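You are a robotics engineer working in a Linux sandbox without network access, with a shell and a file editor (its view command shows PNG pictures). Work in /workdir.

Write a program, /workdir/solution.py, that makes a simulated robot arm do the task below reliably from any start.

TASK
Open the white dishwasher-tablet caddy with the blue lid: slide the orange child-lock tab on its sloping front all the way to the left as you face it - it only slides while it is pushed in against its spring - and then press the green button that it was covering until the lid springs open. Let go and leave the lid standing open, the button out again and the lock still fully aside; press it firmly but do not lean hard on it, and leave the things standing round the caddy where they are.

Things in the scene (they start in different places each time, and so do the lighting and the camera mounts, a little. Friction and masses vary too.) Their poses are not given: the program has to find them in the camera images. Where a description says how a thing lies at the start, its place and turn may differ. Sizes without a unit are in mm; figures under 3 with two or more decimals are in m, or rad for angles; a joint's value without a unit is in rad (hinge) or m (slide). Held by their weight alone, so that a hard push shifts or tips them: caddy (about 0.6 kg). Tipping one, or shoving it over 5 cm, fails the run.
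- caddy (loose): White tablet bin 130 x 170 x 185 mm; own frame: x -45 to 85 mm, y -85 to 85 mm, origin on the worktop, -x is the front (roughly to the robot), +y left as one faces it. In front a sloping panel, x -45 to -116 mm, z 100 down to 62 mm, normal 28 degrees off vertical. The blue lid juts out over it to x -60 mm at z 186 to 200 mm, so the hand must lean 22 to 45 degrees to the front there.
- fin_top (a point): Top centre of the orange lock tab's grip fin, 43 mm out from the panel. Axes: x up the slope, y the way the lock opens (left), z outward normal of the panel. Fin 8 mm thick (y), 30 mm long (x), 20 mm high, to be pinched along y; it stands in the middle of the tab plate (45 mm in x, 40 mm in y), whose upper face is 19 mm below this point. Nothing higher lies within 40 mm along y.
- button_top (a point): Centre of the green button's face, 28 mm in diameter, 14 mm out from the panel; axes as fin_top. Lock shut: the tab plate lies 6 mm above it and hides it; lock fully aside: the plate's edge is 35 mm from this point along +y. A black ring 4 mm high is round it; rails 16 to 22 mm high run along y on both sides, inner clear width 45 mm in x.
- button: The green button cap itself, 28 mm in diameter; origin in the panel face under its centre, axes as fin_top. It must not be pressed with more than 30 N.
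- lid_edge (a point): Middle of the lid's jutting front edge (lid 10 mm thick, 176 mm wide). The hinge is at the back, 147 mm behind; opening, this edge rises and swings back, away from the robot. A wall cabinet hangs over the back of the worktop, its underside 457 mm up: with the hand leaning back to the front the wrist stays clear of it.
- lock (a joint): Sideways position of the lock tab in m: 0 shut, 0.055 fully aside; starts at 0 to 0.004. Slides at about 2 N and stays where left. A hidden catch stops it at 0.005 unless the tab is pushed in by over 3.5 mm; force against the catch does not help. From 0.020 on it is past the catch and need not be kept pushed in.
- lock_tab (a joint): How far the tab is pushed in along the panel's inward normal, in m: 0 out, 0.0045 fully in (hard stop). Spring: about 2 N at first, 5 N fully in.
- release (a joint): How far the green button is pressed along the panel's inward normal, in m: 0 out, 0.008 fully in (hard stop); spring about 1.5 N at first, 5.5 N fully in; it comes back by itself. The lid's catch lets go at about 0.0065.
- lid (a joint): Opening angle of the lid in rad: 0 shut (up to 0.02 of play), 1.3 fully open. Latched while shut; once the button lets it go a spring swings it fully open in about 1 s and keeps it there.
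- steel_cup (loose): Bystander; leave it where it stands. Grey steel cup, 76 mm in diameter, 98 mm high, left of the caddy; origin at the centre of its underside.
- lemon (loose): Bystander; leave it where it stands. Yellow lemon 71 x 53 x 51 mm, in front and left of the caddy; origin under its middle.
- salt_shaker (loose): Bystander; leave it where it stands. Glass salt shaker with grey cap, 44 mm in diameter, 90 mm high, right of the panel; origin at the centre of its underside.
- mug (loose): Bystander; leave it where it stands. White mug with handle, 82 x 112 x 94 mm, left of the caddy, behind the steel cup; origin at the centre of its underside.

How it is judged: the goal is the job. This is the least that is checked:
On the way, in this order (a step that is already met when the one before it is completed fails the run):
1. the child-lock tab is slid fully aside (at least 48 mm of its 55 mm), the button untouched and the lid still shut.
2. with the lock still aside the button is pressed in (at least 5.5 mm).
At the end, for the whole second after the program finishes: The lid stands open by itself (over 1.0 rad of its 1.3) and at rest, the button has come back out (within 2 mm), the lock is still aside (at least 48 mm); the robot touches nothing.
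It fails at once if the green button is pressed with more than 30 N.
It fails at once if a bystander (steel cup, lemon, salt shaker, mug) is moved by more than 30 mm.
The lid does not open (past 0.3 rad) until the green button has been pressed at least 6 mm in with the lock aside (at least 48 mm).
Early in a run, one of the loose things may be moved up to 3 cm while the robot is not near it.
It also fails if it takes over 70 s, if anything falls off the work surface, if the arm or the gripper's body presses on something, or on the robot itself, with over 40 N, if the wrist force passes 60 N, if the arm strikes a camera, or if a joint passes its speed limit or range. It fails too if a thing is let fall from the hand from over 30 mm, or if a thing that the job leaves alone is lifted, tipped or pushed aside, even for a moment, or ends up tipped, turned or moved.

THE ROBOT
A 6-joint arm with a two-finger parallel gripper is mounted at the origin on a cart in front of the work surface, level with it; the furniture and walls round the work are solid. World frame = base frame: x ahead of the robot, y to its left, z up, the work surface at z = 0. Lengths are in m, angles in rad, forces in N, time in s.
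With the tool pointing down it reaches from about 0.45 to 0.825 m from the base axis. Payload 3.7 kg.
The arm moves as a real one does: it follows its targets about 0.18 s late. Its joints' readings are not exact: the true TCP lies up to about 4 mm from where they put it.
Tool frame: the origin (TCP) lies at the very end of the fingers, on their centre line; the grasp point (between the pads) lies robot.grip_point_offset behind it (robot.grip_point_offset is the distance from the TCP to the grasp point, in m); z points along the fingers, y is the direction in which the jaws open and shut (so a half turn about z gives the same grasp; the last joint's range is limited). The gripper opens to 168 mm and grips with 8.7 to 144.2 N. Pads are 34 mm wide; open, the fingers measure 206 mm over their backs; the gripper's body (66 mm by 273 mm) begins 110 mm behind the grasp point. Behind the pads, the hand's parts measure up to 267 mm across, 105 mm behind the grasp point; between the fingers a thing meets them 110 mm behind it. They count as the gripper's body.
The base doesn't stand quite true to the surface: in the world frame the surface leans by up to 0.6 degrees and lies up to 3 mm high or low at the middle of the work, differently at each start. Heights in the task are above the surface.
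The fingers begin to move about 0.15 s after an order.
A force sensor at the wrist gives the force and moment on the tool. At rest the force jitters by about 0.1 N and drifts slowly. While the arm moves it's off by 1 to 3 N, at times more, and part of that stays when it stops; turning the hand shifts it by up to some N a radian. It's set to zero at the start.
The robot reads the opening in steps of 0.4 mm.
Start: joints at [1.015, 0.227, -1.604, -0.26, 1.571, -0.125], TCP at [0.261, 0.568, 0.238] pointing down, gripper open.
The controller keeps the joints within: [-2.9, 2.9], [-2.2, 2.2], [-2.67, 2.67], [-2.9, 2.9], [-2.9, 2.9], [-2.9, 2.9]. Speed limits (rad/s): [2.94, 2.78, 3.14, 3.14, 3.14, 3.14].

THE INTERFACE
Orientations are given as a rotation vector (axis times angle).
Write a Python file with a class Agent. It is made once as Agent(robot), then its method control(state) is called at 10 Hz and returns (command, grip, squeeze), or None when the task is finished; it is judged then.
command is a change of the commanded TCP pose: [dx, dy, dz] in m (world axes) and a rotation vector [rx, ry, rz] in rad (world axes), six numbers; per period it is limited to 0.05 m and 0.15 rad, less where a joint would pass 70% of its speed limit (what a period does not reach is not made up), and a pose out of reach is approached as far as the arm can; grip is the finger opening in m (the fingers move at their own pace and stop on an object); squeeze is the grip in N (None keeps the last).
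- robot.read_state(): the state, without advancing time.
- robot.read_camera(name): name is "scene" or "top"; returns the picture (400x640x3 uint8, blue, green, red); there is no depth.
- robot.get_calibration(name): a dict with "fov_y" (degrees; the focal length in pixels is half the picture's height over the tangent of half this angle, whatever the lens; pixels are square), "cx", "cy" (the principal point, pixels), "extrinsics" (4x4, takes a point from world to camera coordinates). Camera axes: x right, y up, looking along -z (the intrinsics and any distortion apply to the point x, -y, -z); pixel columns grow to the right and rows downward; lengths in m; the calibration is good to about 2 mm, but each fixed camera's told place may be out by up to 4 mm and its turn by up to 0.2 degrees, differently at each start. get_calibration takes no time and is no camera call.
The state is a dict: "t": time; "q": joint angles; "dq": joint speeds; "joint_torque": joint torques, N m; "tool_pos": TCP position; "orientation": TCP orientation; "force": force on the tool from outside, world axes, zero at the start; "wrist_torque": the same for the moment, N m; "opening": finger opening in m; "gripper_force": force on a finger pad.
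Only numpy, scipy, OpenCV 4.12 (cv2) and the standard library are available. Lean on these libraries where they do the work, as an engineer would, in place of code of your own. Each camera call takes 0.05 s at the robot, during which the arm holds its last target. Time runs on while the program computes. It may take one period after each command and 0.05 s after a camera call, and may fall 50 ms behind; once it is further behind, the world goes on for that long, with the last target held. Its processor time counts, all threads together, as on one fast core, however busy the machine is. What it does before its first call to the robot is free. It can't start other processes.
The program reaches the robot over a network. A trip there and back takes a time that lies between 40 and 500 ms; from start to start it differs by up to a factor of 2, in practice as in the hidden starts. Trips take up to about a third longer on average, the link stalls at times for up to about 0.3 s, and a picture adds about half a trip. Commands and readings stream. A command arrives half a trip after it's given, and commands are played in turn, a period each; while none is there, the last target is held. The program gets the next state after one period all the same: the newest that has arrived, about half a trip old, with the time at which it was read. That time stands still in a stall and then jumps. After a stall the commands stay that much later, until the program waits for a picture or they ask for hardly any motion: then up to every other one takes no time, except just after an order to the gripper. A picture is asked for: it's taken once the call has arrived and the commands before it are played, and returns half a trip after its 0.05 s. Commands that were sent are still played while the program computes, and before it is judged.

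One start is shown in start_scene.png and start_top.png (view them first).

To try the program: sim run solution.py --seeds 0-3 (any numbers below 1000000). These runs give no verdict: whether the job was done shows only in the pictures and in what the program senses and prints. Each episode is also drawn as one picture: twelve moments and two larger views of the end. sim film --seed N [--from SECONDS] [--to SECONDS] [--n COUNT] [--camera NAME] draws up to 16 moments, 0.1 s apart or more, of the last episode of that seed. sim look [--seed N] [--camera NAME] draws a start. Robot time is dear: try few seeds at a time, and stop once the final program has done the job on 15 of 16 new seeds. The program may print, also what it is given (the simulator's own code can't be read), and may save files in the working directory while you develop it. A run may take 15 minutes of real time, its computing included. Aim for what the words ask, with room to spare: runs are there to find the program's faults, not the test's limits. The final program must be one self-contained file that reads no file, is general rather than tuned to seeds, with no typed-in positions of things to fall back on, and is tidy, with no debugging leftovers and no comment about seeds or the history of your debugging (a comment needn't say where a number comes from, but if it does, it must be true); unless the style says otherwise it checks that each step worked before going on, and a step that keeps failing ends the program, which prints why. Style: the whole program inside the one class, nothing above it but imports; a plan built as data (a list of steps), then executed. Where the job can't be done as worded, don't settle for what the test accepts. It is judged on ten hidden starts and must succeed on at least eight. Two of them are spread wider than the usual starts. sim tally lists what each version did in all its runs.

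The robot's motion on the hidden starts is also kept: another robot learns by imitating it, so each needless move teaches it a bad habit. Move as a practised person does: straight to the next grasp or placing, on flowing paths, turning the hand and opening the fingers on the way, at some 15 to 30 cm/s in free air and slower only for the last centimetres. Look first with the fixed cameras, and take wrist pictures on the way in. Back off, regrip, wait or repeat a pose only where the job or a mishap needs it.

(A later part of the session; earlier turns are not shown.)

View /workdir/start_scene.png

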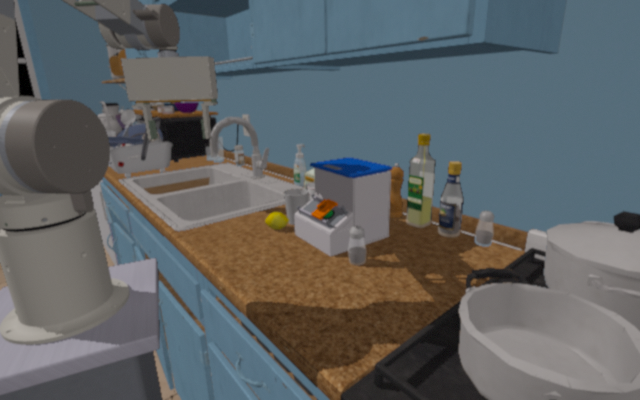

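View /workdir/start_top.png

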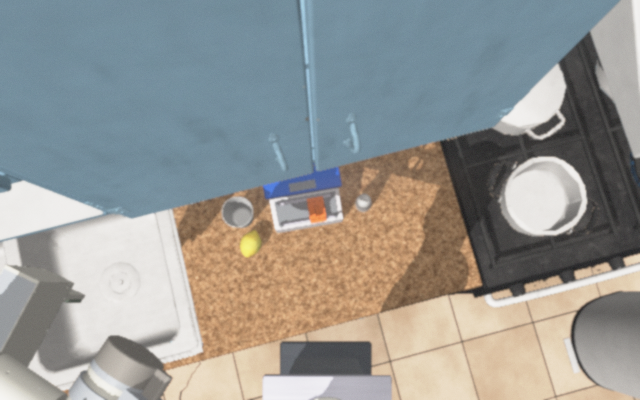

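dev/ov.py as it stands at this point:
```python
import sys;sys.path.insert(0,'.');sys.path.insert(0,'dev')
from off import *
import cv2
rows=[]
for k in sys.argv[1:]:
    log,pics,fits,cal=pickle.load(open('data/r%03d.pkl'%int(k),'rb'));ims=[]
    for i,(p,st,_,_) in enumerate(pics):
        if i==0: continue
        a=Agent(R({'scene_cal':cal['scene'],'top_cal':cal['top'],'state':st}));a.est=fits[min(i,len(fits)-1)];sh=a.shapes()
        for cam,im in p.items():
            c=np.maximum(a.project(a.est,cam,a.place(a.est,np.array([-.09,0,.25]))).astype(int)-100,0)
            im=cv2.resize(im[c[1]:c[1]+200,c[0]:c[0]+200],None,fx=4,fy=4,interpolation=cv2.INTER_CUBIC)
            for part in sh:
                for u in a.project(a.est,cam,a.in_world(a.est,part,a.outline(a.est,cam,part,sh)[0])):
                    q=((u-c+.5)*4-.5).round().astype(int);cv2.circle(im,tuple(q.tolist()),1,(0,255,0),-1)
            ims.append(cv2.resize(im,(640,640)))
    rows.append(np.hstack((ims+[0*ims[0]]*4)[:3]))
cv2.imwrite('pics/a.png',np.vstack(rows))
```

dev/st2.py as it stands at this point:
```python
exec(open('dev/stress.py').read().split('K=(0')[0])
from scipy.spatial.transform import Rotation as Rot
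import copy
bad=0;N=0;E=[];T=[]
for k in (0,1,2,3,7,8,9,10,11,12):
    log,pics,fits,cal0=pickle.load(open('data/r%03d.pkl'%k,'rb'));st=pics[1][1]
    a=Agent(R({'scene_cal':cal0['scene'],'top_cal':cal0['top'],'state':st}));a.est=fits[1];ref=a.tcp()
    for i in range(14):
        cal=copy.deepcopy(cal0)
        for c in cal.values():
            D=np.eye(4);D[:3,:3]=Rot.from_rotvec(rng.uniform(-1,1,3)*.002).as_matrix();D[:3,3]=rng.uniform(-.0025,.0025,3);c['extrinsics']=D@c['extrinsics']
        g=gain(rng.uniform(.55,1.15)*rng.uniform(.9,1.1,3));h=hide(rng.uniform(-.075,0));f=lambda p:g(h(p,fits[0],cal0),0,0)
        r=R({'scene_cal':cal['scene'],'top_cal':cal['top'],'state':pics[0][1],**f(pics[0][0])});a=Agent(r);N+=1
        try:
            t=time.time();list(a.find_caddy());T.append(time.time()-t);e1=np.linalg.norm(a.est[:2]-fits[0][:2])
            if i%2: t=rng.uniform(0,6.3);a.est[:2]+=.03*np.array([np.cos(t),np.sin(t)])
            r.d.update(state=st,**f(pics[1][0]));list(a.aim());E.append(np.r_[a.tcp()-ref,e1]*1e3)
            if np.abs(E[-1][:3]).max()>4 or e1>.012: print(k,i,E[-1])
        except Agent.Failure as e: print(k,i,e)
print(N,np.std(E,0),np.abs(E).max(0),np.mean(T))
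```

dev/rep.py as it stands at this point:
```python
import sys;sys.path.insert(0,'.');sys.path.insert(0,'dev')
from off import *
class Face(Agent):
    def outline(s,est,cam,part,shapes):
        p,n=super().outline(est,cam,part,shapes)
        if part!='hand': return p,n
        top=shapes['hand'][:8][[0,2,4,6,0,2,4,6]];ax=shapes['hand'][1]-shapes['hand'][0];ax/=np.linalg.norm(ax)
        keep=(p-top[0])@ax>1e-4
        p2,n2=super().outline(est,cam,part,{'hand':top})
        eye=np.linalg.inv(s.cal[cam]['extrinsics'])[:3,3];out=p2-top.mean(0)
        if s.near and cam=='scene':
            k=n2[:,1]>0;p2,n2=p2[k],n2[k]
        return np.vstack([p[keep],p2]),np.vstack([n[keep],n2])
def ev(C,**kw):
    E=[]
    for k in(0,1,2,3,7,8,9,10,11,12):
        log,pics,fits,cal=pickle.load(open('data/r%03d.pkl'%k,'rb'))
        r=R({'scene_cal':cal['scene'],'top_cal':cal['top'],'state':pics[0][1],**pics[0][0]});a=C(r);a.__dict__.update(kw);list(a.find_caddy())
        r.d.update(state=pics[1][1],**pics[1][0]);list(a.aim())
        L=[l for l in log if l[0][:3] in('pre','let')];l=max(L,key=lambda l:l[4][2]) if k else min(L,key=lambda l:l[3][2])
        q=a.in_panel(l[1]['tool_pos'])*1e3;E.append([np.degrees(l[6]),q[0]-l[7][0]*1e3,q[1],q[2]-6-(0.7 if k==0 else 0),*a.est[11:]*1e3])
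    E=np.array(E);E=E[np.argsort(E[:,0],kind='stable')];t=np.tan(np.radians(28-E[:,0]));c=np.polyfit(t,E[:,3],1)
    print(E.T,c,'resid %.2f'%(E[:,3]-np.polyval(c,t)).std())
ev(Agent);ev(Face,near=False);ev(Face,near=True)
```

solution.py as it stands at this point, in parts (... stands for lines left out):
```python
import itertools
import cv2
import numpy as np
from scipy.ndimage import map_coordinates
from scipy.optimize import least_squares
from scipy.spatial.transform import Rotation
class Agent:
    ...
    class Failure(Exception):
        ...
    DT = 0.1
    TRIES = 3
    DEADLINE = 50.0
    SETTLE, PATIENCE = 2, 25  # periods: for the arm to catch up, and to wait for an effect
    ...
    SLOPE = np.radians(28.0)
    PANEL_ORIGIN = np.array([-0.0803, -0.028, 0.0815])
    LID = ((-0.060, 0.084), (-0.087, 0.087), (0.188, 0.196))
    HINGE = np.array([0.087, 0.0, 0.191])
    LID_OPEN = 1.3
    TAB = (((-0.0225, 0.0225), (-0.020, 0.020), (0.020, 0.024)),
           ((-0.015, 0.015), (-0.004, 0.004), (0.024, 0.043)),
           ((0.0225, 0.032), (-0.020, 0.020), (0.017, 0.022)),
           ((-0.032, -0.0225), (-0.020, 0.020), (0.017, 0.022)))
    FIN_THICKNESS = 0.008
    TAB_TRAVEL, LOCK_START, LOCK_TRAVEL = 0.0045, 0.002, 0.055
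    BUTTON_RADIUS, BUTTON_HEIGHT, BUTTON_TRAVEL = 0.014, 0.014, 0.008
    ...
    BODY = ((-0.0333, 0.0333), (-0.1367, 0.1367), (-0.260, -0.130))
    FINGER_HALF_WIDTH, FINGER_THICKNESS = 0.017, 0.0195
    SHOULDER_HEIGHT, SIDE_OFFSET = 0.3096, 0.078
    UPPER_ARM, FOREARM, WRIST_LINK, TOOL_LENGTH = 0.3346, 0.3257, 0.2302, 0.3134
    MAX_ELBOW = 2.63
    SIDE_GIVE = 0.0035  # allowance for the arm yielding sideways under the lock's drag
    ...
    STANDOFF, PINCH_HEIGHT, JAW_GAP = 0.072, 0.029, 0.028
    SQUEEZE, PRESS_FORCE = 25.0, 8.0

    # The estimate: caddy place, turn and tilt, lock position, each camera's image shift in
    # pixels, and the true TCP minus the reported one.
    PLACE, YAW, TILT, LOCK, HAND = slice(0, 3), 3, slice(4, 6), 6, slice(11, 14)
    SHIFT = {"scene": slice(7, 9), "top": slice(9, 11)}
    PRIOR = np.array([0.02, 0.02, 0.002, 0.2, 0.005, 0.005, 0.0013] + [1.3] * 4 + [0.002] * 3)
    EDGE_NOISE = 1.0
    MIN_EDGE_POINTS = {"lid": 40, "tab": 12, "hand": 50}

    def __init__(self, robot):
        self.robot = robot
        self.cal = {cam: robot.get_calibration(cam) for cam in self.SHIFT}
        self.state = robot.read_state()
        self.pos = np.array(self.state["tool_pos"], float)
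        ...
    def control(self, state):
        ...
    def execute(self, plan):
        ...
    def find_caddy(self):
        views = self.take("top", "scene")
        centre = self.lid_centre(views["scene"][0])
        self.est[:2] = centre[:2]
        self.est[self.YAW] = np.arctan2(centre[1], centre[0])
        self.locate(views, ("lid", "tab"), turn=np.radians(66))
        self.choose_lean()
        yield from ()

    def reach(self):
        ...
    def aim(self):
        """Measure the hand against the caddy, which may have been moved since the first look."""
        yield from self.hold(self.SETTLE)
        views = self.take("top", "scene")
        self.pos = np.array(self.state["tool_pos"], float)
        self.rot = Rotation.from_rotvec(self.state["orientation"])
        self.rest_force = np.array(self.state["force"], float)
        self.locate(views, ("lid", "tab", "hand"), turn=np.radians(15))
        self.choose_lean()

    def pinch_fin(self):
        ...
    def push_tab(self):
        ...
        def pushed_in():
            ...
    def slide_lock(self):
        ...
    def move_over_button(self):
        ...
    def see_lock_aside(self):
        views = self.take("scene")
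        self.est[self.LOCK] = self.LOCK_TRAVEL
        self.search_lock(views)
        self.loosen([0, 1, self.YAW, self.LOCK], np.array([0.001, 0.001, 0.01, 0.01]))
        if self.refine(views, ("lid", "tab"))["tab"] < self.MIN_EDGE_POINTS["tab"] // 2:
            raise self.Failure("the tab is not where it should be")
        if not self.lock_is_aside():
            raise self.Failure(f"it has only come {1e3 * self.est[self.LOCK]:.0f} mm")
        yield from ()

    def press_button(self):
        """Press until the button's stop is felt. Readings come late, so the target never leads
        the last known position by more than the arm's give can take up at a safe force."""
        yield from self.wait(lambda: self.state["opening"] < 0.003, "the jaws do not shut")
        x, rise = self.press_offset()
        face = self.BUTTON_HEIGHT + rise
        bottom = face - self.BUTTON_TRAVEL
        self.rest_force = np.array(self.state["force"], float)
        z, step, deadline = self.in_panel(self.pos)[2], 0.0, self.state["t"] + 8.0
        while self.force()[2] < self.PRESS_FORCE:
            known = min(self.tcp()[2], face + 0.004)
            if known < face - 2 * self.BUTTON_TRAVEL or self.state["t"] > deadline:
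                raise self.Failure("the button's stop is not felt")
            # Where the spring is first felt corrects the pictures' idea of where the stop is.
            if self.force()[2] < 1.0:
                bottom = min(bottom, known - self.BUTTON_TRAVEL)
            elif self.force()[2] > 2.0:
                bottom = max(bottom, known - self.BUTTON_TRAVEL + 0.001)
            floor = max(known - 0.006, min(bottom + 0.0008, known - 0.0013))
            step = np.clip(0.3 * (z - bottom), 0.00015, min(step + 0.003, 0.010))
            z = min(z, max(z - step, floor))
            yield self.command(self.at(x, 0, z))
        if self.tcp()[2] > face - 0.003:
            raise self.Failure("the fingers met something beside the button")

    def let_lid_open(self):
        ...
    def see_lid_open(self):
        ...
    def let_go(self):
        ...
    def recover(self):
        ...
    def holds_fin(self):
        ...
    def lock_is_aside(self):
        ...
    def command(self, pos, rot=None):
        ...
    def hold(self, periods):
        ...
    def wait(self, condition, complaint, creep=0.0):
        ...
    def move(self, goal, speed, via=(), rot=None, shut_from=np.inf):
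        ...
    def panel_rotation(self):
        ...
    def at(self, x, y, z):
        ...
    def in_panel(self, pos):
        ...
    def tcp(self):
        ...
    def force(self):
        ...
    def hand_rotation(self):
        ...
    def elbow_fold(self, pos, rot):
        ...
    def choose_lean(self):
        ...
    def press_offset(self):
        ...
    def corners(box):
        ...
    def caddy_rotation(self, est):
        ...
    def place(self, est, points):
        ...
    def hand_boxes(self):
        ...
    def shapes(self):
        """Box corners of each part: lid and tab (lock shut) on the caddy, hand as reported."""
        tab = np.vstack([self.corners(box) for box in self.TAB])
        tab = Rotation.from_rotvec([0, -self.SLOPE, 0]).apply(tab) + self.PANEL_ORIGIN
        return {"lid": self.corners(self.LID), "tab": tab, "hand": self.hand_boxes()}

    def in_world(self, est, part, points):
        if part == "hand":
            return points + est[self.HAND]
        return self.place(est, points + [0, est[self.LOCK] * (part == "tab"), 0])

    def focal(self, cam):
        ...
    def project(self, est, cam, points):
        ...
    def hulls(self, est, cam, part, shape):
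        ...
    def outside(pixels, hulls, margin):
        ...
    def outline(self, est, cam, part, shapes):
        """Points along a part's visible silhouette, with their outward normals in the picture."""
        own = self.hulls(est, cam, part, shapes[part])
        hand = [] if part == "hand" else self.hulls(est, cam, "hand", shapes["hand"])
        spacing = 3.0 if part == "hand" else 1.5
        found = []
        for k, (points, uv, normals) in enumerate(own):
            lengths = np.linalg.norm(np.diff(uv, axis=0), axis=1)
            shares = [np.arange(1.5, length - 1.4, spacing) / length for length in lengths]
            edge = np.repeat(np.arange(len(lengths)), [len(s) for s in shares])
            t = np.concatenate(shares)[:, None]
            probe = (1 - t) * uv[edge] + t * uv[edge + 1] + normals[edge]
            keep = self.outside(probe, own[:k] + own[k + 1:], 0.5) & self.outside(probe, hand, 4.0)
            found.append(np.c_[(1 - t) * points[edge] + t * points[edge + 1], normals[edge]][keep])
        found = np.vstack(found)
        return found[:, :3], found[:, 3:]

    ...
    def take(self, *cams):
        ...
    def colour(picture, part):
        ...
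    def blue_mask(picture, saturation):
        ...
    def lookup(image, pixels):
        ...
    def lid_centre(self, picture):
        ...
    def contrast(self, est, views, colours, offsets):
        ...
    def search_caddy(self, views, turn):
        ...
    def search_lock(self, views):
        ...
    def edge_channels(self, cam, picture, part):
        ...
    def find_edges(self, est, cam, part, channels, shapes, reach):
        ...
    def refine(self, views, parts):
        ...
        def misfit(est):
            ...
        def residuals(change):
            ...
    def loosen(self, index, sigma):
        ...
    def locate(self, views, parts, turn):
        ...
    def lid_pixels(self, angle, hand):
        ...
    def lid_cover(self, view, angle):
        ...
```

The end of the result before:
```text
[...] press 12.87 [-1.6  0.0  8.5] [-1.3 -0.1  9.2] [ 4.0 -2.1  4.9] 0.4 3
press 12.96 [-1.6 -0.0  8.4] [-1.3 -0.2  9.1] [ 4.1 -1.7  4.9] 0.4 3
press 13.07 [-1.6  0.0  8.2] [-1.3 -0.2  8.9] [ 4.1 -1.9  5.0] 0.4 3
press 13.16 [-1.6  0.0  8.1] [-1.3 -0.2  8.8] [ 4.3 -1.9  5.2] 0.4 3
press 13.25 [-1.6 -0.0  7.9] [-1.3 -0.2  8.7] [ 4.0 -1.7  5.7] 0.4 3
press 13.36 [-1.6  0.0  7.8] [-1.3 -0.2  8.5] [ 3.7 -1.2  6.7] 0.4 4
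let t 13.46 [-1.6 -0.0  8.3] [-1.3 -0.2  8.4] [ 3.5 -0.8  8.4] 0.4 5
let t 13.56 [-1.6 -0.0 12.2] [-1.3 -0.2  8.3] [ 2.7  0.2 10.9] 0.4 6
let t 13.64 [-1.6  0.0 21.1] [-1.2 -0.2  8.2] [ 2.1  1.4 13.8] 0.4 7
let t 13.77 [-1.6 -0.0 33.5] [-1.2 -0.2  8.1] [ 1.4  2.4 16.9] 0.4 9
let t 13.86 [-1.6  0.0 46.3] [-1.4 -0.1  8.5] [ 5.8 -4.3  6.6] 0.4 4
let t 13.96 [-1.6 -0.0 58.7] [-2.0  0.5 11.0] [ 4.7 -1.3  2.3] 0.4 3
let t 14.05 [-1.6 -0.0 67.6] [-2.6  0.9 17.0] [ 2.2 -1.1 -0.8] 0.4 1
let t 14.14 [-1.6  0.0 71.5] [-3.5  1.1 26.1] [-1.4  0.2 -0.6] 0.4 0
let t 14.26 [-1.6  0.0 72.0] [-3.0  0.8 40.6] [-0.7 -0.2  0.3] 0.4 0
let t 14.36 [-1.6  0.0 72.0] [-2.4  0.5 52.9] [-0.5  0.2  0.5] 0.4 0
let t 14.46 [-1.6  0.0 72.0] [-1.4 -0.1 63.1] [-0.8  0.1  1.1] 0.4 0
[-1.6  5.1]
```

```bash
cd /workdir; python3 - <<'E'
s=open('dev/rep.py').read()
s=s.replace("(0,1,2,3,7,8,9,10,11,12)","(0,1,2,3,7,8,9,10,11,12,15,16,19,20,21,22,23,24)").replace("*a.est[11:]*1e3]","a.est[13]*1e3,k,np.degrees(a.est[3])]").replace("print(E.T,c,","print(E.T[[0,1,3,4,5,6]],(E[:,3]-np.polyval(c,t)),c,").replace("ev(Agent);ev(Face,near=False);ev(Face,near=True)","""ev(Agent);ev(Face,near=False)
class NoTop(Agent):
    def outline(s,est,cam,part,shapes):
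        p,n=super().outline(est,cam,part,shapes)
        if part!='hand' or cam=='top': return p,n
        k=n[:,1]>-.7;return p[k],n[k]
ev(NoTop)
ev(Agent,PRIOR=Agent.PRIOR*np.r_[[1]*13,.3])""")
open('dev/rep.py','w').write(s)
E
OMP_NUM_THREADS=1 python3 dev/rep.py; python3 dev/ov.py 24
```

View /workdir/pics/a.png

```text
[[  8.   10.   10.   10.   12.   12.   12.   14.   18.   18.   20.   22.   22.   24.   24.   26.   28.   28. ]
 [  1.3   0.8   1.3   0.4   1.    1.7   1.7   1.4   2.1   1.7   2.    2.2   1.6   0.9   1.2   1.    2.2   1.7]
 [  4.1   2.1   2.9  -1.5   1.2   1.3   1.5   0.8   0.1  -1.9  -0.7   0.5  -0.7  -1.4  -0.3  -0.6  -0.1  -0.6]
 [  2.8   2.5   4.   -0.9   0.9   1.2   1.3   1.2   2.   -3.   -0.4   2.8   2.7   1.4   1.9   3.1   1.6   2.9]
 [ 23.   19.   20.   24.    0.    2.    9.   16.   10.   12.   11.   15.   22.    3.    7.   21.    1.    8. ]
 [ 10.7  20.4 -17.2  -8.4   3.9 -24.2  -1.4  24.3  -1.2  -9.2   3.2   4.   17.4  41.5  12.3  23.   -0.6   6.3]] [ 2.2  0.5  1.3 -3.1 -0.   0.1  0.3 -0.1 -0.2 -2.2 -0.7  0.8 -0.4 -0.8  0.3  0.3  1.1  0.5] [ 8.2 -1.2] resid 1.17
[[  8.   10.   10.   10.   12.   12.   12.   14.   18.   18.   20.   22.   22.   24.   24.   26.   28.   28. ]
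 [  1.7   1.6   1.7   2.    1.6   1.8   1.9   1.7   2.5   2.7   2.2   2.6   1.7   1.2   1.6   1.5   2.5   2.3]
 [  4.1   2.3   2.6   1.2   1.3   1.2   1.9   0.4  -0.4   1.7  -1.2  -0.   -1.1  -1.7  -0.6  -1.   -0.4  -0.4]
 [  2.8   2.9   4.    1.7   1.1   1.2   1.8   1.    1.6  -0.6  -0.9   2.7   2.2   1.1   1.9   3.2   2.    3.7]
 [ 23.   19.   20.   24.    0.    2.    9.   16.   10.   12.   11.   15.   22.    3.    7.   21.    1.    8. ]
 [ 10.7  20.4 -17.2  -8.4   3.9 -24.2  -1.4  24.4  -1.3  -9.2   3.2   4.   17.4  41.5  12.3  23.   -0.6   6.3]] [ 1.6  0.2  0.6 -0.8 -0.3 -0.5  0.3 -0.8 -0.9  1.2 -1.3  0.3 -0.8 -1.1  0.1  0.1  1.   1.1] [10.7 -1.4] resid 0.85
[[  8.   10.   10.   10.   12.   12.   12.   14.   18.   18.   20.   22.   22.   24.   24.   26.   28.   28. ]
 [  1.5   0.8   0.9   0.6   1.2   1.7   1.6   1.4  -0.5   2.8   2.2   1.7   1.5   0.8   0.9   0.6   1.6   1.5]
 [  4.2   2.1   2.2  -1.1   1.7   1.4   1.4   0.9  -5.3   1.4  -0.2  -0.5  -0.8  -1.5  -0.8  -1.   -1.3  -1. ]
 [  2.7   2.5   3.   -0.5   1.1   1.3   1.2   1.2  -2.5  -0.8  -0.2   1.6   2.5   1.1   1.2   2.1   0.5   2.4]
 [ 23.   19.   20.   24.    0.    2.    9.   16.   10.   12.   11.   15.   22.    3.    7.   21.    1.    8. ]
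 [ 10.7  20.4 -17.2  -8.4   3.9 -24.2  -1.4  24.3  -1.2  -9.2   3.2   4.   17.4  41.5  12.3  23.   -0.6   6.3]] [ 2.3  0.6  0.6 -2.6  0.5  0.2  0.2  0.1 -5.3  1.4  0.1  0.2 -0.1 -0.4  0.3  0.5  0.6  0.8] [10.5 -1.8] resid 1.58
[[  8.   10.   10.   10.   12.   12.   12.   14.   18.   18.   20.   22.   22.   24.   24.   26.   28.   28. ]
 [  1.2   0.6   1.    0.7   0.9   1.6   1.5   1.4   2.    2.7   2.    2.2   1.6   0.9   1.2   1.    2.1   1. ]
 [  3.8   1.5   2.5  -1.1   0.9   1.3   1.2   0.8  -0.2   1.   -0.7   0.5  -0.7  -1.2  -0.2  -0.5   0.   -2.1]
 [  0.8   0.6   1.1  -0.1   0.2   0.4   0.3   0.3   0.6  -0.2  -0.1   0.8   0.7   0.4   0.6   1.    0.4   0.4]
 [ 23.   19.   20.   24.    0.    2.    9.   16.   10.   12.   11.   15.   22.    3.    7.   21.    1.    8. ]
 [ 10.7  20.4 -17.2  -8.4   3.9 -24.2  -1.4  24.4  -1.2  -9.2   3.2   4.   17.4  41.5  12.3  23.   -0.6   6.3]] [ 1.9 -0.   0.9 -2.7 -0.3  0.1 -0.  -0.1 -0.5  0.7 -0.7  0.8 -0.4 -0.7  0.3  0.4  1.2 -0.9] [ 8.3 -1.1] resid 0.97
```

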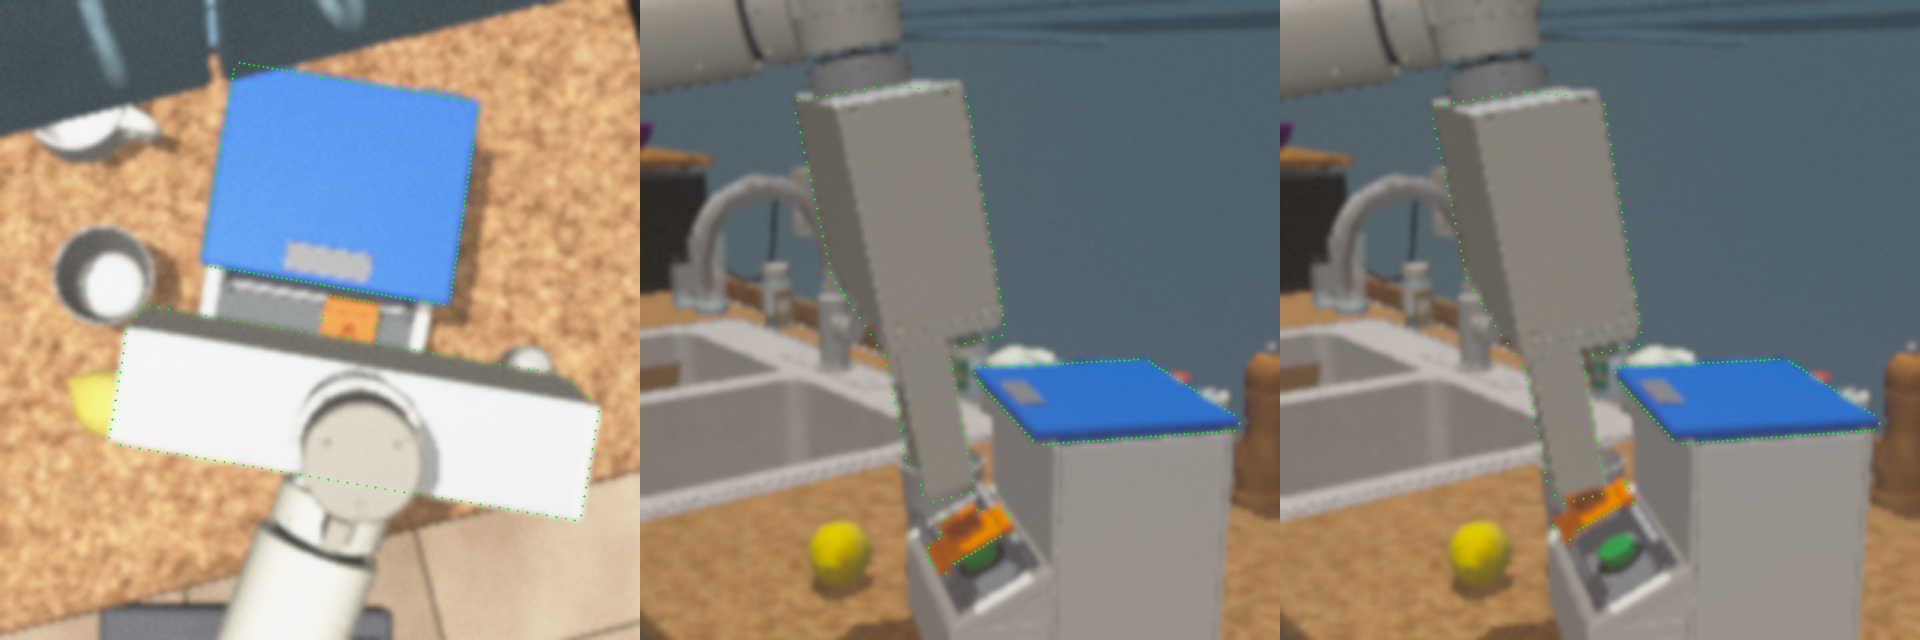

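```bash
cd /workdir; python3 - <<'E'
s=open('solution.py').read()
s=s.replace('part == "hand"','part in self.HAND_PARTS').replace('("lid", "tab", "hand"), turn','self.CADDY_PARTS + self.HAND_PARTS, turn').replace('("lid", "tab")','self.CADDY_PARTS')
s=s.replace('''    MIN_EDGE_POINTS = {"lid": 40, "tab": 12, "hand": 50}''','''    CADDY_PARTS, HAND_PARTS = ("lid", "tab"), ("hand", "hand's top")
    MIN_EDGE_POINTS = {"lid": 40, "tab": 12, "hand": 50, "hand's top": 20}''')
s=s.replace('''        return {"lid": self.corners(self.LID), "tab": tab, "hand": self.hand_boxes()}''','''        hand = self.hand_boxes()
        return {"lid": self.corners(self.LID), "tab": tab, "hand": hand, "hand's top": hand[[0, 2, 4, 6] * 2]}''')
s=s.replace("known < face - 2 * self.BUTTON_TRAVEL","known < face - 0.020")
open('solution.py','w').write(s)
s=open('dev/rep.py').read();s=s[:s.index('ev(Agent);')]+'ev(Agent)\n';open('dev/rep.py','w').write(s)
E
OMP_NUM_THREADS=1 python3 dev/rep.py; OMP_NUM_THREADS=1 python3 dev/st2.py; cat solution.py; awk 'length>112' solution.py
```

```text
[[  8.   10.   10.   10.   12.   12.   12.   14.   18.   18.   20.   22.   22.   24.   24.   26.   28.   28. ]
 [  1.6   1.4   1.7   1.9   1.3   1.8   1.9   1.6   2.5   2.7   2.    2.5   1.6   1.1   1.7   1.4   2.6   2.3]
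 [  4.    2.3   2.8   1.    1.2   1.2   1.8   0.4  -0.2   1.5  -1.1   0.2  -1.   -1.7  -0.5  -0.8  -0.2  -0.2]
 [  3.3   3.4   4.6   2.2   1.6   1.6   2.2   1.5   2.   -0.5  -0.1   3.    2.9   1.6   2.3   3.5   2.1   4.3]
 [ 23.   19.   20.   24.    0.    2.    9.   16.   10.   12.   11.   15.   22.    3.    7.   21.    1.    8. ]
 [ 10.7  20.5 -17.2  -8.4   3.9 -24.2  -1.4  24.3  -1.2  -9.2   3.2   4.   17.4  41.5  12.3  23.   -0.6   6.4]] [ 1.6  0.3  0.8 -1.  -0.4 -0.4  0.2 -0.8 -0.7  1.  -1.3  0.4 -0.8 -1.2  0.   0.1  1.1  1.1] [10.  -1.3] resid 0.86
2 13 [ 0.3 -4.1  1.   2.5]
7 3 [ 4.4  5.7 -3.9  3.9]
8 1 [-1.9 -2.8 -4.   1.7]
8 5 [-0.3 -1.6 -4.2  2.7]
8 7 [ 0.2  1.6 -5.5  3. ]
8 11 [-0.1 -0.1 -5.   2.4]
140 [0.7 1.  1.6 1. ] [4.4 5.7 5.5 6.2] 0.18467419488089426
import itertools

import cv2
import numpy as np
from scipy.ndimage import map_coordinates
from scipy.optimize import least_squares
from scipy.spatial.transform import Rotation


class Agent:
    """Opens the tablet caddy: pinch the lock's fin, push it in, slide it left, press the button.

    Box models of the lid, the lock tab and the hand are fitted to their edges in the two fixed
    cameras. With hand and caddy in the same pictures, camera and arm errors largely cancel.
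    Panel coordinates: origin under the button, x up the slope, y to the left, z outwards.
    """

    class Failure(Exception):
        """A step did not have its effect."""

    DT = 0.1
    TRIES = 3
    DEADLINE = 50.0
    SETTLE, PATIENCE = 2, 25  # periods: for the arm to catch up, and to wait for an effect

    # The caddy: lid and hinge in its own frame, the rest in panel coordinates.
    SLOPE = np.radians(28.0)
    PANEL_ORIGIN = np.array([-0.0803, -0.028, 0.0815])
    LID = ((-0.060, 0.084), (-0.087, 0.087), (0.188, 0.196))
    HINGE = np.array([0.087, 0.0, 0.191])
    LID_OPEN = 1.3
    TAB = (((-0.0225, 0.0225), (-0.020, 0.020), (0.020, 0.024)),
           ((-0.015, 0.015), (-0.004, 0.004), (0.024, 0.043)),
           ((0.0225, 0.032), (-0.020, 0.020), (0.017, 0.022)),
           ((-0.032, -0.0225), (-0.020, 0.020), (0.017, 0.022)))
    FIN_THICKNESS = 0.008
    TAB_TRAVEL, LOCK_START, LOCK_TRAVEL = 0.0045, 0.002, 0.055
    BUTTON_RADIUS, BUTTON_HEIGHT, BUTTON_TRAVEL = 0.014, 0.014, 0.008

    # The hand (tool frame) and the arm's links.
    BODY = ((-0.0333, 0.0333), (-0.1367, 0.1367), (-0.260, -0.130))
    FINGER_HALF_WIDTH, FINGER_THICKNESS = 0.017, 0.0195
    SHOULDER_HEIGHT, SIDE_OFFSET = 0.3096, 0.078
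    UPPER_ARM, FOREARM, WRIST_LINK, TOOL_LENGTH = 0.3346, 0.3257, 0.2302, 0.3134
    MAX_ELBOW = 2.63
    SIDE_GIVE = 0.0035  # allowance for the arm yielding sideways under the lock's drag

    # Working heights over the panel, jaw gap round the fin, and forces.
    STANDOFF, PINCH_HEIGHT, JAW_GAP = 0.072, 0.029, 0.028
    SQUEEZE, PRESS_FORCE = 25.0, 8.0

    # The estimate: caddy place, turn and tilt, lock position, each camera's image shift in
    # pixels, and the true TCP minus the reported one.
    PLACE, YAW, TILT, LOCK, HAND = slice(0, 3), 3, slice(4, 6), 6, slice(11, 14)
    SHIFT = {"scene": slice(7, 9), "top": slice(9, 11)}
    PRIOR = np.array([0.02, 0.02, 0.002, 0.2, 0.005, 0.005, 0.0013] + [1.3] * 4 + [0.002] * 3)
    EDGE_NOISE = 1.0
    CADDY_PARTS, HAND_PARTS = ("lid", "tab"), ("hand", "hand's top")
    MIN_EDGE_POINTS = {"lid": 40, "tab": 12, "hand": 50, "hand's top": 20}

    def __init__(self, robot):
        self.robot = robot
        self.cal = {cam: robot.get_calibration(cam) for cam in self.SHIFT}
        self.state = robot.read_state()
        self.pos = np.array(self.state["tool_pos"], float)
        self.rot = Rotation.from_rotvec(self.state["orientation"])
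        self.grip = self.state["opening"]
        self.est = np.zeros(len(self.PRIOR))
        self.est[self.LOCK] = self.LOCK_START
        self.cov = np.diag(self.PRIOR ** 2)
        self.lean = self.SLOPE
        self.rest_force = np.zeros(3)
        self.tab_touched = False
        self.last_view = None
        # Each step: its name, its action, what makes it needless on a second pass,
        # and the step to take up again from if it fails.
        plan = [
            ("find the caddy", self.find_caddy, None, "find the caddy"),
            ("reach for the lock", self.reach, None, "find the caddy"),
            ("aim", self.aim, None, "aim"),
            ("pinch the fin", self.pinch_fin, self.lock_is_aside, "aim"),
            ("push the tab in", self.push_tab, self.lock_is_aside, "aim"),
            ("slide the lock aside", self.slide_lock, self.lock_is_aside, "aim"),
            ("move over the button", self.move_over_button, None, "aim"),
            ("see the lock aside", self.see_lock_aside, self.lock_is_aside, "aim"),
            ("press the button", self.press_button, None, "aim"),
            ("let the lid open", self.let_lid_open, None, "aim"),
            ("see the lid open", self.see_lid_open, None, "see the lid open"),
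        ]
        self.run = self.execute(plan)

    def control(self, state):
        self.state = state
        return next(self.run, None)

    def execute(self, plan):
        names = [step[0] for step in plan]
        failures = dict.fromkeys(names, 0)
        index = 0
        while index < len(plan):
            name, action, needless, resume = plan[index]
            try:
                if not (needless and needless()):
                    yield from action()
                index += 1
            except self.Failure as why:
                failures[name] += 1
                print(f"Could not {name}: {why}.")
                if index > names.index("aim"):
                    yield from self.recover()
                if failures[name] == self.TRIES or self.state["t"] > self.DEADLINE:
                    print(f"Giving up: '{name}' keeps failing.")
                    return
                index = names.index(resume)
        print("The lid stands open and the lock is aside.")

    # ------------------------------------------------------------------ steps

    def find_caddy(self):
        views = self.take("top", "scene")
        centre = self.lid_centre(views["scene"][0])
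        self.est[:2] = centre[:2]
        self.est[self.YAW] = np.arctan2(centre[1], centre[0])
        self.locate(views, self.CADDY_PARTS, turn=np.radians(66))
        self.choose_lean()
        yield from ()

    def reach(self):
        """One arc that stays above the lid and comes down in front of it."""
        self.grip = self.JAW_GAP
        goal = self.at(0, self.est[self.LOCK], self.STANDOFF)
        above = goal + self.caddy_rotation(self.est).apply([-0.02 - 0.09 * np.sin(self.lean), 0, 0.15])
        yield from self.move(goal, 0.30, via=[above], rot=self.hand_rotation())

    def aim(self):
        """Measure the hand against the caddy, which may have been moved since the first look."""
        yield from self.hold(self.SETTLE)
        views = self.take("top", "scene")
        self.pos = np.array(self.state["tool_pos"], float)
        self.rot = Rotation.from_rotvec(self.state["orientation"])
        self.rest_force = np.array(self.state["force"], float)
        self.locate(views, self.CADDY_PARTS + self.HAND_PARTS, turn=np.radians(15))
        self.choose_lean()

    def pinch_fin(self):
        lock = self.est[self.LOCK]
        height = self.PINCH_HEIGHT + self.FINGER_HALF_WIDTH * np.sin(self.SLOPE - self.lean)
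        self.grip = self.JAW_GAP
        yield from self.wait(lambda: self.state["opening"] > 0.7 * self.JAW_GAP, "the jaws do not open")
        yield from self.move(self.at(0, lock, height), 0.10, via=[self.at(0, lock, 0.066)] * 2,
                             rot=self.hand_rotation())
        self.grip, self.tab_touched = 0.0, True
        yield from self.wait(lambda: self.holds_fin() and self.state["gripper_force"] > 0.5 * self.SQUEEZE,
                             "the fin is not between the jaws")

    def push_tab(self):
        """The pinched tab moves with the hand, so its travel counts from where it was gripped."""
        gripped_at = self.tcp()[2]
        normal = self.panel_rotation().apply([0, 0, 1])

        def pushed_in():
            depth = gripped_at - self.tcp()[2]
            return self.holds_fin() and depth > self.TAB_TRAVEL - 0.0008 and self.force()[2] > 2.5

        yield from self.move(self.pos - self.TAB_TRAVEL * normal, 0.02)
        yield from self.wait(pushed_in, "the tab's spring is not felt", creep=-0.00006 * normal)

    def slide_lock(self):
        """Slide on to the end stop. Pushing all the way also holds the light caddy down."""
        x, _, z = self.in_panel(self.pos)
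        for command in self.move(self.at(x, self.LOCK_TRAVEL + self.SIDE_GIVE, z), 0.07):
            yield command
            if self.force()[1] < -8.0 and self.tcp()[1] < self.LOCK_TRAVEL - 0.010:
                raise self.Failure("the tab is stuck at the catch")
        yield from self.wait(lambda: self.holds_fin() and self.tcp()[1] > self.LOCK_TRAVEL - 0.004,
                             "the hand did not take the fin to the end")

    def move_over_button(self):
        """Hop off the fin and shut the fingers on the way."""
        yield from self.let_go()
        over = self.at(0, self.in_panel(self.pos)[1], self.STANDOFF)
        yield from self.move(self.at(self.press_offset()[0], 0, self.STANDOFF - 0.004), 0.16,
                             via=[over, over], rot=self.hand_rotation(), shut_from=0.55)
        yield from self.hold(self.SETTLE)

    def see_lock_aside(self):
        views = self.take("scene")
        self.est[self.LOCK] = self.LOCK_TRAVEL
        self.search_lock(views)
        self.loosen([0, 1, self.YAW, self.LOCK], np.array([0.001, 0.001, 0.01, 0.01]))
        if self.refine(views, self.CADDY_PARTS)["tab"] < self.MIN_EDGE_POINTS["tab"] // 2:
            raise self.Failure("the tab is not where it should be")
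        if not self.lock_is_aside():
            raise self.Failure(f"it has only come {1e3 * self.est[self.LOCK]:.0f} mm")
        yield from ()

    def press_button(self):
        """Press until the button's stop is felt. Readings come late, so the target never leads
        the last known position by more than the arm's give can take up at a safe force."""
        yield from self.wait(lambda: self.state["opening"] < 0.003, "the jaws do not shut")
        x, rise = self.press_offset()
        face = self.BUTTON_HEIGHT + rise
        bottom = face - self.BUTTON_TRAVEL
        self.rest_force = np.array(self.state["force"], float)
        z, step, deadline = self.in_panel(self.pos)[2], 0.0, self.state["t"] + 8.0
        while self.force()[2] < self.PRESS_FORCE:
            known = min(self.tcp()[2], face + 0.004)
            if known < face - 0.020 or self.state["t"] > deadline:
                raise self.Failure("the button's stop is not felt")
            # Where the spring is first felt corrects the pictures' idea of where the stop is.
            if self.force()[2] < 1.0:
                bottom = min(bottom, known - self.BUTTON_TRAVEL)
            elif self.force()[2] > 2.0:
                bottom = max(bottom, known - self.BUTTON_TRAVEL + 0.001)
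            floor = max(known - 0.006, min(bottom + 0.0008, known - 0.0013))
            step = np.clip(0.3 * (z - bottom), 0.00015, min(step + 0.003, 0.010))
            z = min(z, max(z - step, floor))
            yield self.command(self.at(x, 0, z))
        if self.tcp()[2] > face - 0.003:
            raise self.Failure("the fingers met something beside the button")

    def let_lid_open(self):
        """Come off the button, far enough up for the scene camera to see past the hand."""
        x, y, _ = self.in_panel(self.pos)
        clear = self.at(x, y, self.STANDOFF)
        for lift in np.arange(0, 0.11, 0.02):
            goal = clear + [0, 0, lift]
            if len(self.lid_pixels(self.LID_OPEN, self.hand_boxes() + goal - self.state["tool_pos"])) >= 30:
                break
        yield from self.move(goal, 0.16, via=[clear] * 2)
        yield from self.hold(self.SETTLE)
        self.last_view = self.take("scene")["scene"]
        if self.lid_cover(self.last_view, 0.0) > 0.5:
            raise self.Failure("it is still shut")

    def see_lid_open(self):
        if self.lid_cover(self.last_view, self.LID_OPEN) < 0.5:
            yield from self.hold(5)
            if self.lid_cover(self.take("scene")["scene"], self.LID_OPEN) < 0.5:
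                raise self.Failure("it has not swung all the way up")

    def let_go(self):
        if self.holds_fin():
            self.grip = self.JAW_GAP
            yield from self.hold(2)

    def recover(self):
        """Come clear of the panel, to where the cameras can see how the lock stands."""
        yield from self.let_go()
        x, y, z = self.in_panel(self.pos)
        if z < self.STANDOFF - 0.005:
            yield from self.move(self.at(x, y, self.STANDOFF), 0.15)

    def holds_fin(self):
        return abs(self.state["opening"] - self.FIN_THICKNESS) < 0.003

    def lock_is_aside(self):
        return self.est[self.LOCK] > self.LOCK_TRAVEL - 0.005

    # ------------------------------------------------------------------ motion

    def command(self, pos, rot=None):
        rot = self.rot if rot is None else rot
        change = np.r_[pos - self.pos, (rot * self.rot.inv()).as_rotvec()]
        self.pos, self.rot = pos, rot
        return change, self.grip, self.SQUEEZE

    def hold(self, periods):
        for _ in range(periods):
            yield self.command(self.pos)

    def wait(self, condition, complaint, creep=0.0):
        for _ in range(self.PATIENCE):
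            if condition():
                return
            yield self.command(self.pos + creep)
        raise self.Failure(complaint)

    def move(self, goal, speed, via=(), rot=None, shut_from=np.inf):
        """Follow a Bezier curve, easing up to a top speed and down again, turning on the way."""
        curve = np.array([self.pos, *via, goal])[:, None]
        t = np.linspace(0, 1, 100)[:, None]
        while len(curve) > 1:
            curve = (1 - t) * curve[:-1] + t * curve[1:]
        curve = curve[0]
        length = np.r_[0, np.cumsum(np.linalg.norm(np.diff(curve, axis=0), axis=1))]
        start = self.rot
        turn = np.zeros(3) if rot is None else (rot * start.inv()).as_rotvec()
        cruise = max(length[-1] / speed, np.linalg.norm(turn) / 0.4 if length[-1] < 0.2 else 0, 0.15)
        ramp = min(cruise, 0.7)
        times = np.arange(np.ceil((cruise + ramp) / self.DT)) * self.DT + self.DT / 2
        pace = np.sin(np.pi / 2 * np.minimum(np.minimum(times, times[::-1]) / ramp, 1)) ** 2
        for share in np.cumsum(pace) / pace.sum():
            if share >= shut_from:
                self.grip = 0.0
            pos = np.array([np.interp(share * length[-1], length, c) for c in curve.T])
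< truncated lines 310-313 >
..._rotvec([0, -self.SLOPE, 0])

    def at(self, x, y, z):
        """The target that puts the true TCP at a point given in panel coordinates."""
        origin = self.place(self.est, self.PANEL_ORIGIN)
        return origin + self.panel_rotation().apply([x, y, z]) - self.est[self.HAND]

    def in_panel(self, pos):
        return self.panel_rotation().inv().apply(pos - self.at(0, 0, 0))

    def tcp(self):
        return self.in_panel(self.state["tool_pos"])

    def force(self):
        """Contact force on the hand in panel axes."""
        return self.panel_rotation().inv().apply(self.state["force"] - self.rest_force)

    def hand_rotation(self):
        return self.caddy_rotation(self.est) * Rotation.from_euler("xy", [np.pi, -self.lean])

    def elbow_fold(self, pos, rot):
        axis = rot.apply([0, 0, 1])
        wrist = pos - self.TOOL_LENGTH * axis
        base = np.arctan2(wrist[1], wrist[0]) - np.arcsin(self.SIDE_OFFSET / np.hypot(*wrist[:2]))
        side = np.array([-np.sin(base), np.cos(base), 0])
        link = np.cross(axis, side)
        span = (wrist - self.WRIST_LINK * link / np.linalg.norm(link)
                - self.SIDE_OFFSET * side - [0, 0, self.SHOULDER_HEIGHT])
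        cosine = (span @ span - self.UPPER_ARM ** 2 - self.FOREARM ** 2) / (2 * self.UPPER_ARM * self.FOREARM)
        return np.arccos(np.clip(cosine, -1, 1))

    def choose_lean(self):
        """Lean as nearly square to the panel as the elbow allows everywhere in the job."""
        points = [self.at(0, y, z) for y in (0, self.LOCK_TRAVEL) for z in (0.03, self.STANDOFF)]
        points.append(self.at(0, 0, 0.008))
        reachable = None
        for self.lean in np.linspace(0, self.SLOPE, 15):
            rot = self.hand_rotation()
            if max(self.elbow_fold(p, rot) for p in points) > self.MAX_ELBOW:
                break
            reachable = self.lean
        if reachable is None:
            raise self.Failure("the caddy stands too close to the robot's base")
        self.lean = reachable

    def press_offset(self):
        """For shut fingers askew to the panel: the TCP's x that centres them between the rails,
        and its height over their lowest point on the button."""
        skew = self.SLOPE - self.lean
        x = -0.005 * np.tan(skew)
        return x, min(self.FINGER_HALF_WIDTH * np.sin(skew), (self.BUTTON_RADIUS - x) * np.tan(skew))

    # ------------------------------------------------------------------ models

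    @staticmethod
    def corners(box):
        return np.array(list(itertools.product(*box)), float)

    def caddy_rotation(self, est):
        return Rotation.from_euler("zxy", [est[self.YAW], *est[self.TILT]])

    def place(self, est, points):
        return self.caddy_rotation(est).apply(points) + est[self.PLACE]

    def hand_boxes(self):
        gap = self.state["opening"] / 2
        width = (-self.FINGER_HALF_WIDTH, self.FINGER_HALF_WIDTH)
        backs = np.array([gap + self.FINGER_THICKNESS / 2, gap + self.FINGER_THICKNESS])
        boxes = [self.BODY] + [(width, side * backs, (self.BODY[2][1], 0)) for side in (1, -1)]
        points = np.vstack([self.corners(box) for box in boxes])
        return Rotation.from_rotvec(self.state["orientation"]).apply(points) + self.state["tool_pos"]

    def shapes(self):
        """Box corners of each part: lid and tab (lock shut) on the caddy, hand as reported."""
        tab = np.vstack([self.corners(box) for box in self.TAB])
        tab = Rotation.from_rotvec([0, -self.SLOPE, 0]).apply(tab) + self.PANEL_ORIGIN
        hand = self.hand_boxes()
        return {"lid": self.corners(self.LID), "tab": tab, "hand": hand, "hand's top": hand[[0, 2, 4, 6] * 2]}

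    def in_world(self, est, part, points):
        if part in self.HAND_PARTS:
            return points + est[self.HAND]
        return self.place(est, points + [0, est[self.LOCK] * (part == "tab"), 0])

    def focal(self, cam):
        return 200 / np.tan(np.radians(self.cal[cam]["fov_y"]) / 2)

    def project(self, est, cam, points):
        cal = self.cal[cam]
        local = points @ cal["extrinsics"][:3, :3].T + cal["extrinsics"][:3, 3]
        pixels = self.focal(cam) * local[..., :2] / local[..., 2:] * [-1, 1]
        return pixels + [cal["cx"], cal["cy"]] + est[self.SHIFT[cam]]

    def hulls(self, est, cam, part, shape):
        """For each box of a part: its outline's corners in 3-D, in pixels, and outward normals."""
        pixels = self.project(est, cam, self.in_world(est, part, shape))
        found = []
        for points, uv in zip(shape.reshape(-1, 8, 3), pixels.reshape(-1, 8, 2)):
            order = cv2.convexHull(uv.astype(np.float32), returnPoints=False).ravel()
            order = np.r_[order, order[0]]
            normals = np.diff(uv[order], axis=0)[:, ::-1] * [1, -1]
            found.append((points[order], uv[order], normals / np.linalg.norm(normals, axis=1)[:, None]))
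        return found

    @staticmethod
    def outside(pixels, hulls, margin):
        free = np.ones(len(pixels), bool)
        for _, uv, normals in hulls:
            free &= (pixels @ normals.T - (uv[:-1] * normals).sum(1)).max(1) > margin
        return free

    def outline(self, est, cam, part, shapes):
        """Points along a part's visible silhouette, with their outward normals in the picture."""
        own = self.hulls(est, cam, part, shapes[part])
        hand = [] if part in self.HAND_PARTS else self.hulls(est, cam, "hand", shapes["hand"])
        spacing = 3.0 if part in self.HAND_PARTS else 1.5
        found = []
        for k, (points, uv, normals) in enumerate(own):
            lengths = np.linalg.norm(np.diff(uv, axis=0), axis=1)
            shares = [np.arange(1.5, length - 1.4, spacing) / length for length in lengths]
            edge = np.repeat(np.arange(len(lengths)), [len(s) for s in shares])
            t = np.concatenate(shares)[:, None]
            probe = (1 - t) * uv[edge] + t * uv[edge + 1] + normals[edge]
            keep = self.outside(probe, own[:k] + own[k + 1:], 0.5) & self.outside(probe, hand, 4.0)
            found.append(np.c_[(1 - t) * points[edge] + t * points[edge + 1], normals[edge]][keep])
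        found = np.vstack(found)
        return found[:, :3], found[:, 3:]

    # ------------------------------------------------------------------ vision

    def take(self, *cams):
        """For each camera a view: its picture and the parts' shapes when it was taken."""
        views = {}
        for cam in cams:
            picture = self.robot.read_camera(cam).astype(np.float32)
            self.state = self.robot.read_state()
            views[cam] = picture, self.shapes()
        return views

    @staticmethod
    def colour(picture, part):
        """How blue (lid) or how orange (tab) each pixel is."""
        blue = picture[..., 0] - picture[..., 2]
        return np.maximum(blue if part == "lid" else -blue, 0)

    @staticmethod
    def blue_mask(picture, saturation):
        hsv = cv2.cvtColor(picture.astype(np.uint8), cv2.COLOR_BGR2HSV)
        return cv2.inRange(hsv, (102, saturation, 25), (125, 255, 255))

    @staticmethod
    def lookup(image, pixels):
        index = np.rint(pixels).astype(int)
        return image[index[..., 1].clip(0, image.shape[0] - 1), index[..., 0].clip(0, image.shape[1] - 1)]

    def lid_centre(self, picture):
        """Where the scene camera's ray through the largest blue patch meets the lid's height."""
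        count, _, stats, centres = cv2.connectedComponentsWithStats(self.blue_mask(picture, 150))
        if count < 2 or stats[1:, cv2.CC_STAT_AREA].max() < 200:
            raise self.Failure("no blue lid in the picture")
        u, v = centres[1 + stats[1:, cv2.CC_STAT_AREA].argmax()]
        cal = self.cal["scene"]
        pose = np.linalg.inv(cal["extrinsics"])
        ray = pose[:3, :3] @ [u - cal["cx"], cal["cy"] - v, -self.focal("scene")]
        return pose[:3, 3] + ray * (np.mean(self.LID[2]) - pose[2, 3]) / ray[2]

    def contrast(self, est, views, colours, offsets):
        """Colour contrast across the outlines, for the parts moved by each of the offsets."""
        score = np.zeros(len(offsets))
        for (cam, part), image in colours.items():
            points, normals = self.outline(est, cam, part, views[cam][1])
            if len(points) < 6:
                continue
            every = 1 + len(points) // 30
            points, normals = self.in_world(est, part, points[::every]), normals[::every]
            centre = points.mean(0)
            slip = self.project(est, cam, centre + offsets) - self.project(est, cam, centre)
            pixels = self.project(est, cam, points) + slip[:, None]
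            step = self.lookup(image, pixels - 2 * normals) - self.lookup(image, pixels + 2 * normals)
            score += step.clip(0, 60).mean(1)
        return score

    def search_caddy(self, views, turn):
        """Try a grid of places and turns; a few heights take up the scene camera's error."""
        colours = {(cam, part): self.colour(picture, part)
                   for cam, (picture, _) in views.items() for part in self.CADDY_PARTS}
        grid = np.linspace(-0.05, 0.05, 21)
        offsets = np.array(list(itertools.product(grid, grid, [-0.007, 0, 0.007])))
        trials = []
        for yaw in np.linspace(-turn, turn, 2 * round(turn / np.radians(6)) + 1):
            est = self.est.copy()
            est[self.YAW] += yaw
            score = self.contrast(est, views, colours, offsets)
            est[:2] += offsets[score.argmax(), :2]
            trials.append((score.max(), est))
        self.est = max(trials, key=lambda trial: trial[0])[1]

    def search_lock(self, views):
        colours = {(cam, "tab"): self.colour(picture, "tab") for cam, (picture, _) in views.items()}
        locks = np.linspace(0, self.LOCK_TRAVEL, 23)
        offsets = np.outer(locks - self.est[self.LOCK], self.panel_rotation().apply([0, 1, 0]))
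        self.est[self.LOCK] = locks[self.contrast(self.est, views, colours, offsets).argmax()]

    def edge_channels(self, cam, picture, part):
        """Images in which a part is brighter than its surroundings (the hand: just different).
        From the side, the colour that a part lacks marks its lit and shaded faces alike."""
        if part in self.HAND_PARTS:
            return cv2.split(picture)
        if cam == "scene":
            return [-picture[..., 2 if part == "lid" else 0]]
        return [self.colour(picture, part)]

    def find_edges(self, est, cam, part, channels, shapes, reach):
        """The strongest edge within reach of each outline point, to a fraction of a pixel."""
        points, normals = self.outline(est, cam, part, shapes)
        pixels = self.project(est, cam, self.in_world(est, part, points))
        along = np.arange(-reach - 1, reach + 1.01, 0.25)
        u, v = np.moveaxis(pixels[:, None] + along[:, None] * normals[:, None], -1, 0)
        profiles = np.array([map_coordinates(c, [v, u], order=1, mode="nearest") for c in channels])
        steps = profiles[..., :-8] - profiles[..., 8:]
        steps = np.linalg.norm(steps, axis=0) if part in self.HAND_PARTS else steps[0]
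        peak, where = steps.max(1), steps.argmax(1)
        weight = np.maximum(steps - 0.6 * peak[:, None], 1e-9)
        pixels = pixels + (weight @ along[4:-4] / weight.sum(1))[:, None] * normals
        good = (peak > 20) & (where > 0) & (where < steps.shape[1] - 1)
        return points[good], normals[good], pixels[good]

    def refine(self, views, parts):
        """Update the estimate and its covariance from edges; returns each part's matched count."""
        channels = {(cam, part): self.edge_channels(cam, picture, part)
                    for cam, (picture, _) in views.items() for part in parts}
        prior, root = self.est.copy(), np.linalg.cholesky(self.cov)

        def misfit(est):
            return {(cam, part): ((self.project(est, cam, self.in_world(est, part, points)) - pixels)
                                  * normals).sum(1) for (cam, part), (points, normals, pixels) in edges.items()}

        def residuals(change):
            errors = np.concatenate(list(misfit(prior + root @ change).values()))
            return np.r_[errors / (1 + (errors / scale) ** 2) ** 0.35 / self.EDGE_NOISE, change]

        change = np.zeros(len(prior))
        for reach, scale in ((5, 2.0), (3, 1.0), (2, 0.7)):
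            edges = {(cam, part): self.find_edges(prior + root @ change, cam, part, images, views[cam][1], reach)
                     for (cam, part), images in channels.items()}
            fit = least_squares(residuals, change, max_nfev=4, x_scale="jac")
            change = fit.x
        self.est = prior + root @ change
        self.cov = root @ np.linalg.inv(fit.jac.T @ fit.jac) @ root.T
        matched = dict.fromkeys(parts, 0)
        for (_, part), errors in misfit(self.est).items():
            matched[part] += int((np.abs(errors) < 1).sum())
        return matched

    def loosen(self, index, sigma):
        self.cov[index, index] += sigma ** 2

    def locate(self, views, parts, turn):
        """Find the caddy round its last place. Earlier looks count only if it is still there."""
        before = self.est.copy()
        self.search_caddy(views, turn)
        planar = [0, 1, self.YAW]
        if self.tab_touched or np.linalg.norm(self.est[:2] - before[:2]) > 0.010:
            fresh = np.zeros(len(self.PRIOR))
            fresh[planar], fresh[self.LOCK] = self.est[planar], self.LOCK_START
            self.est, self.cov = fresh, np.diag(self.PRIOR ** 2)
        self.loosen(planar, self.PRIOR[planar])
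        if self.tab_touched:
            self.est[self.LOCK] = before[self.LOCK]
            self.search_lock(views)
            self.loosen(self.LOCK, 0.005)
        matched = self.refine(views, parts)
        for part in parts:
            if matched[part] < self.MIN_EDGE_POINTS[part]:
                raise self.Failure(f"the {part} is not clear in the pictures")

    def lid_pixels(self, angle, hand):
        """Where a grid of points on the lid, opened by an angle, shows past the hand."""
        grid = self.corners((np.linspace(-0.055, 0.055, 10), np.linspace(-0.075, 0.075, 12), [self.HINGE[2]]))
        grid = Rotation.from_rotvec([0, angle, 0]).apply(grid - self.HINGE) + self.HINGE
        pixels = self.project(self.est, "scene", self.place(self.est, grid))
        return pixels[self.outside(pixels, self.hulls(self.est, "scene", "hand", hand), 3.0)]

    def lid_cover(self, view, angle):
        """The blue share of the place where the lid would show at an opening angle."""
        picture, shapes = view
        pixels = self.lid_pixels(angle, shapes["hand"])
        return np.count_nonzero(self.lookup(self.blue_mask(picture, 105), pixels)) / max(len(pixels), 1)
            edges = {(cam, part): self.find_edges(prior + root @ change, cam, part, images, views[cam][1], reach)
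```

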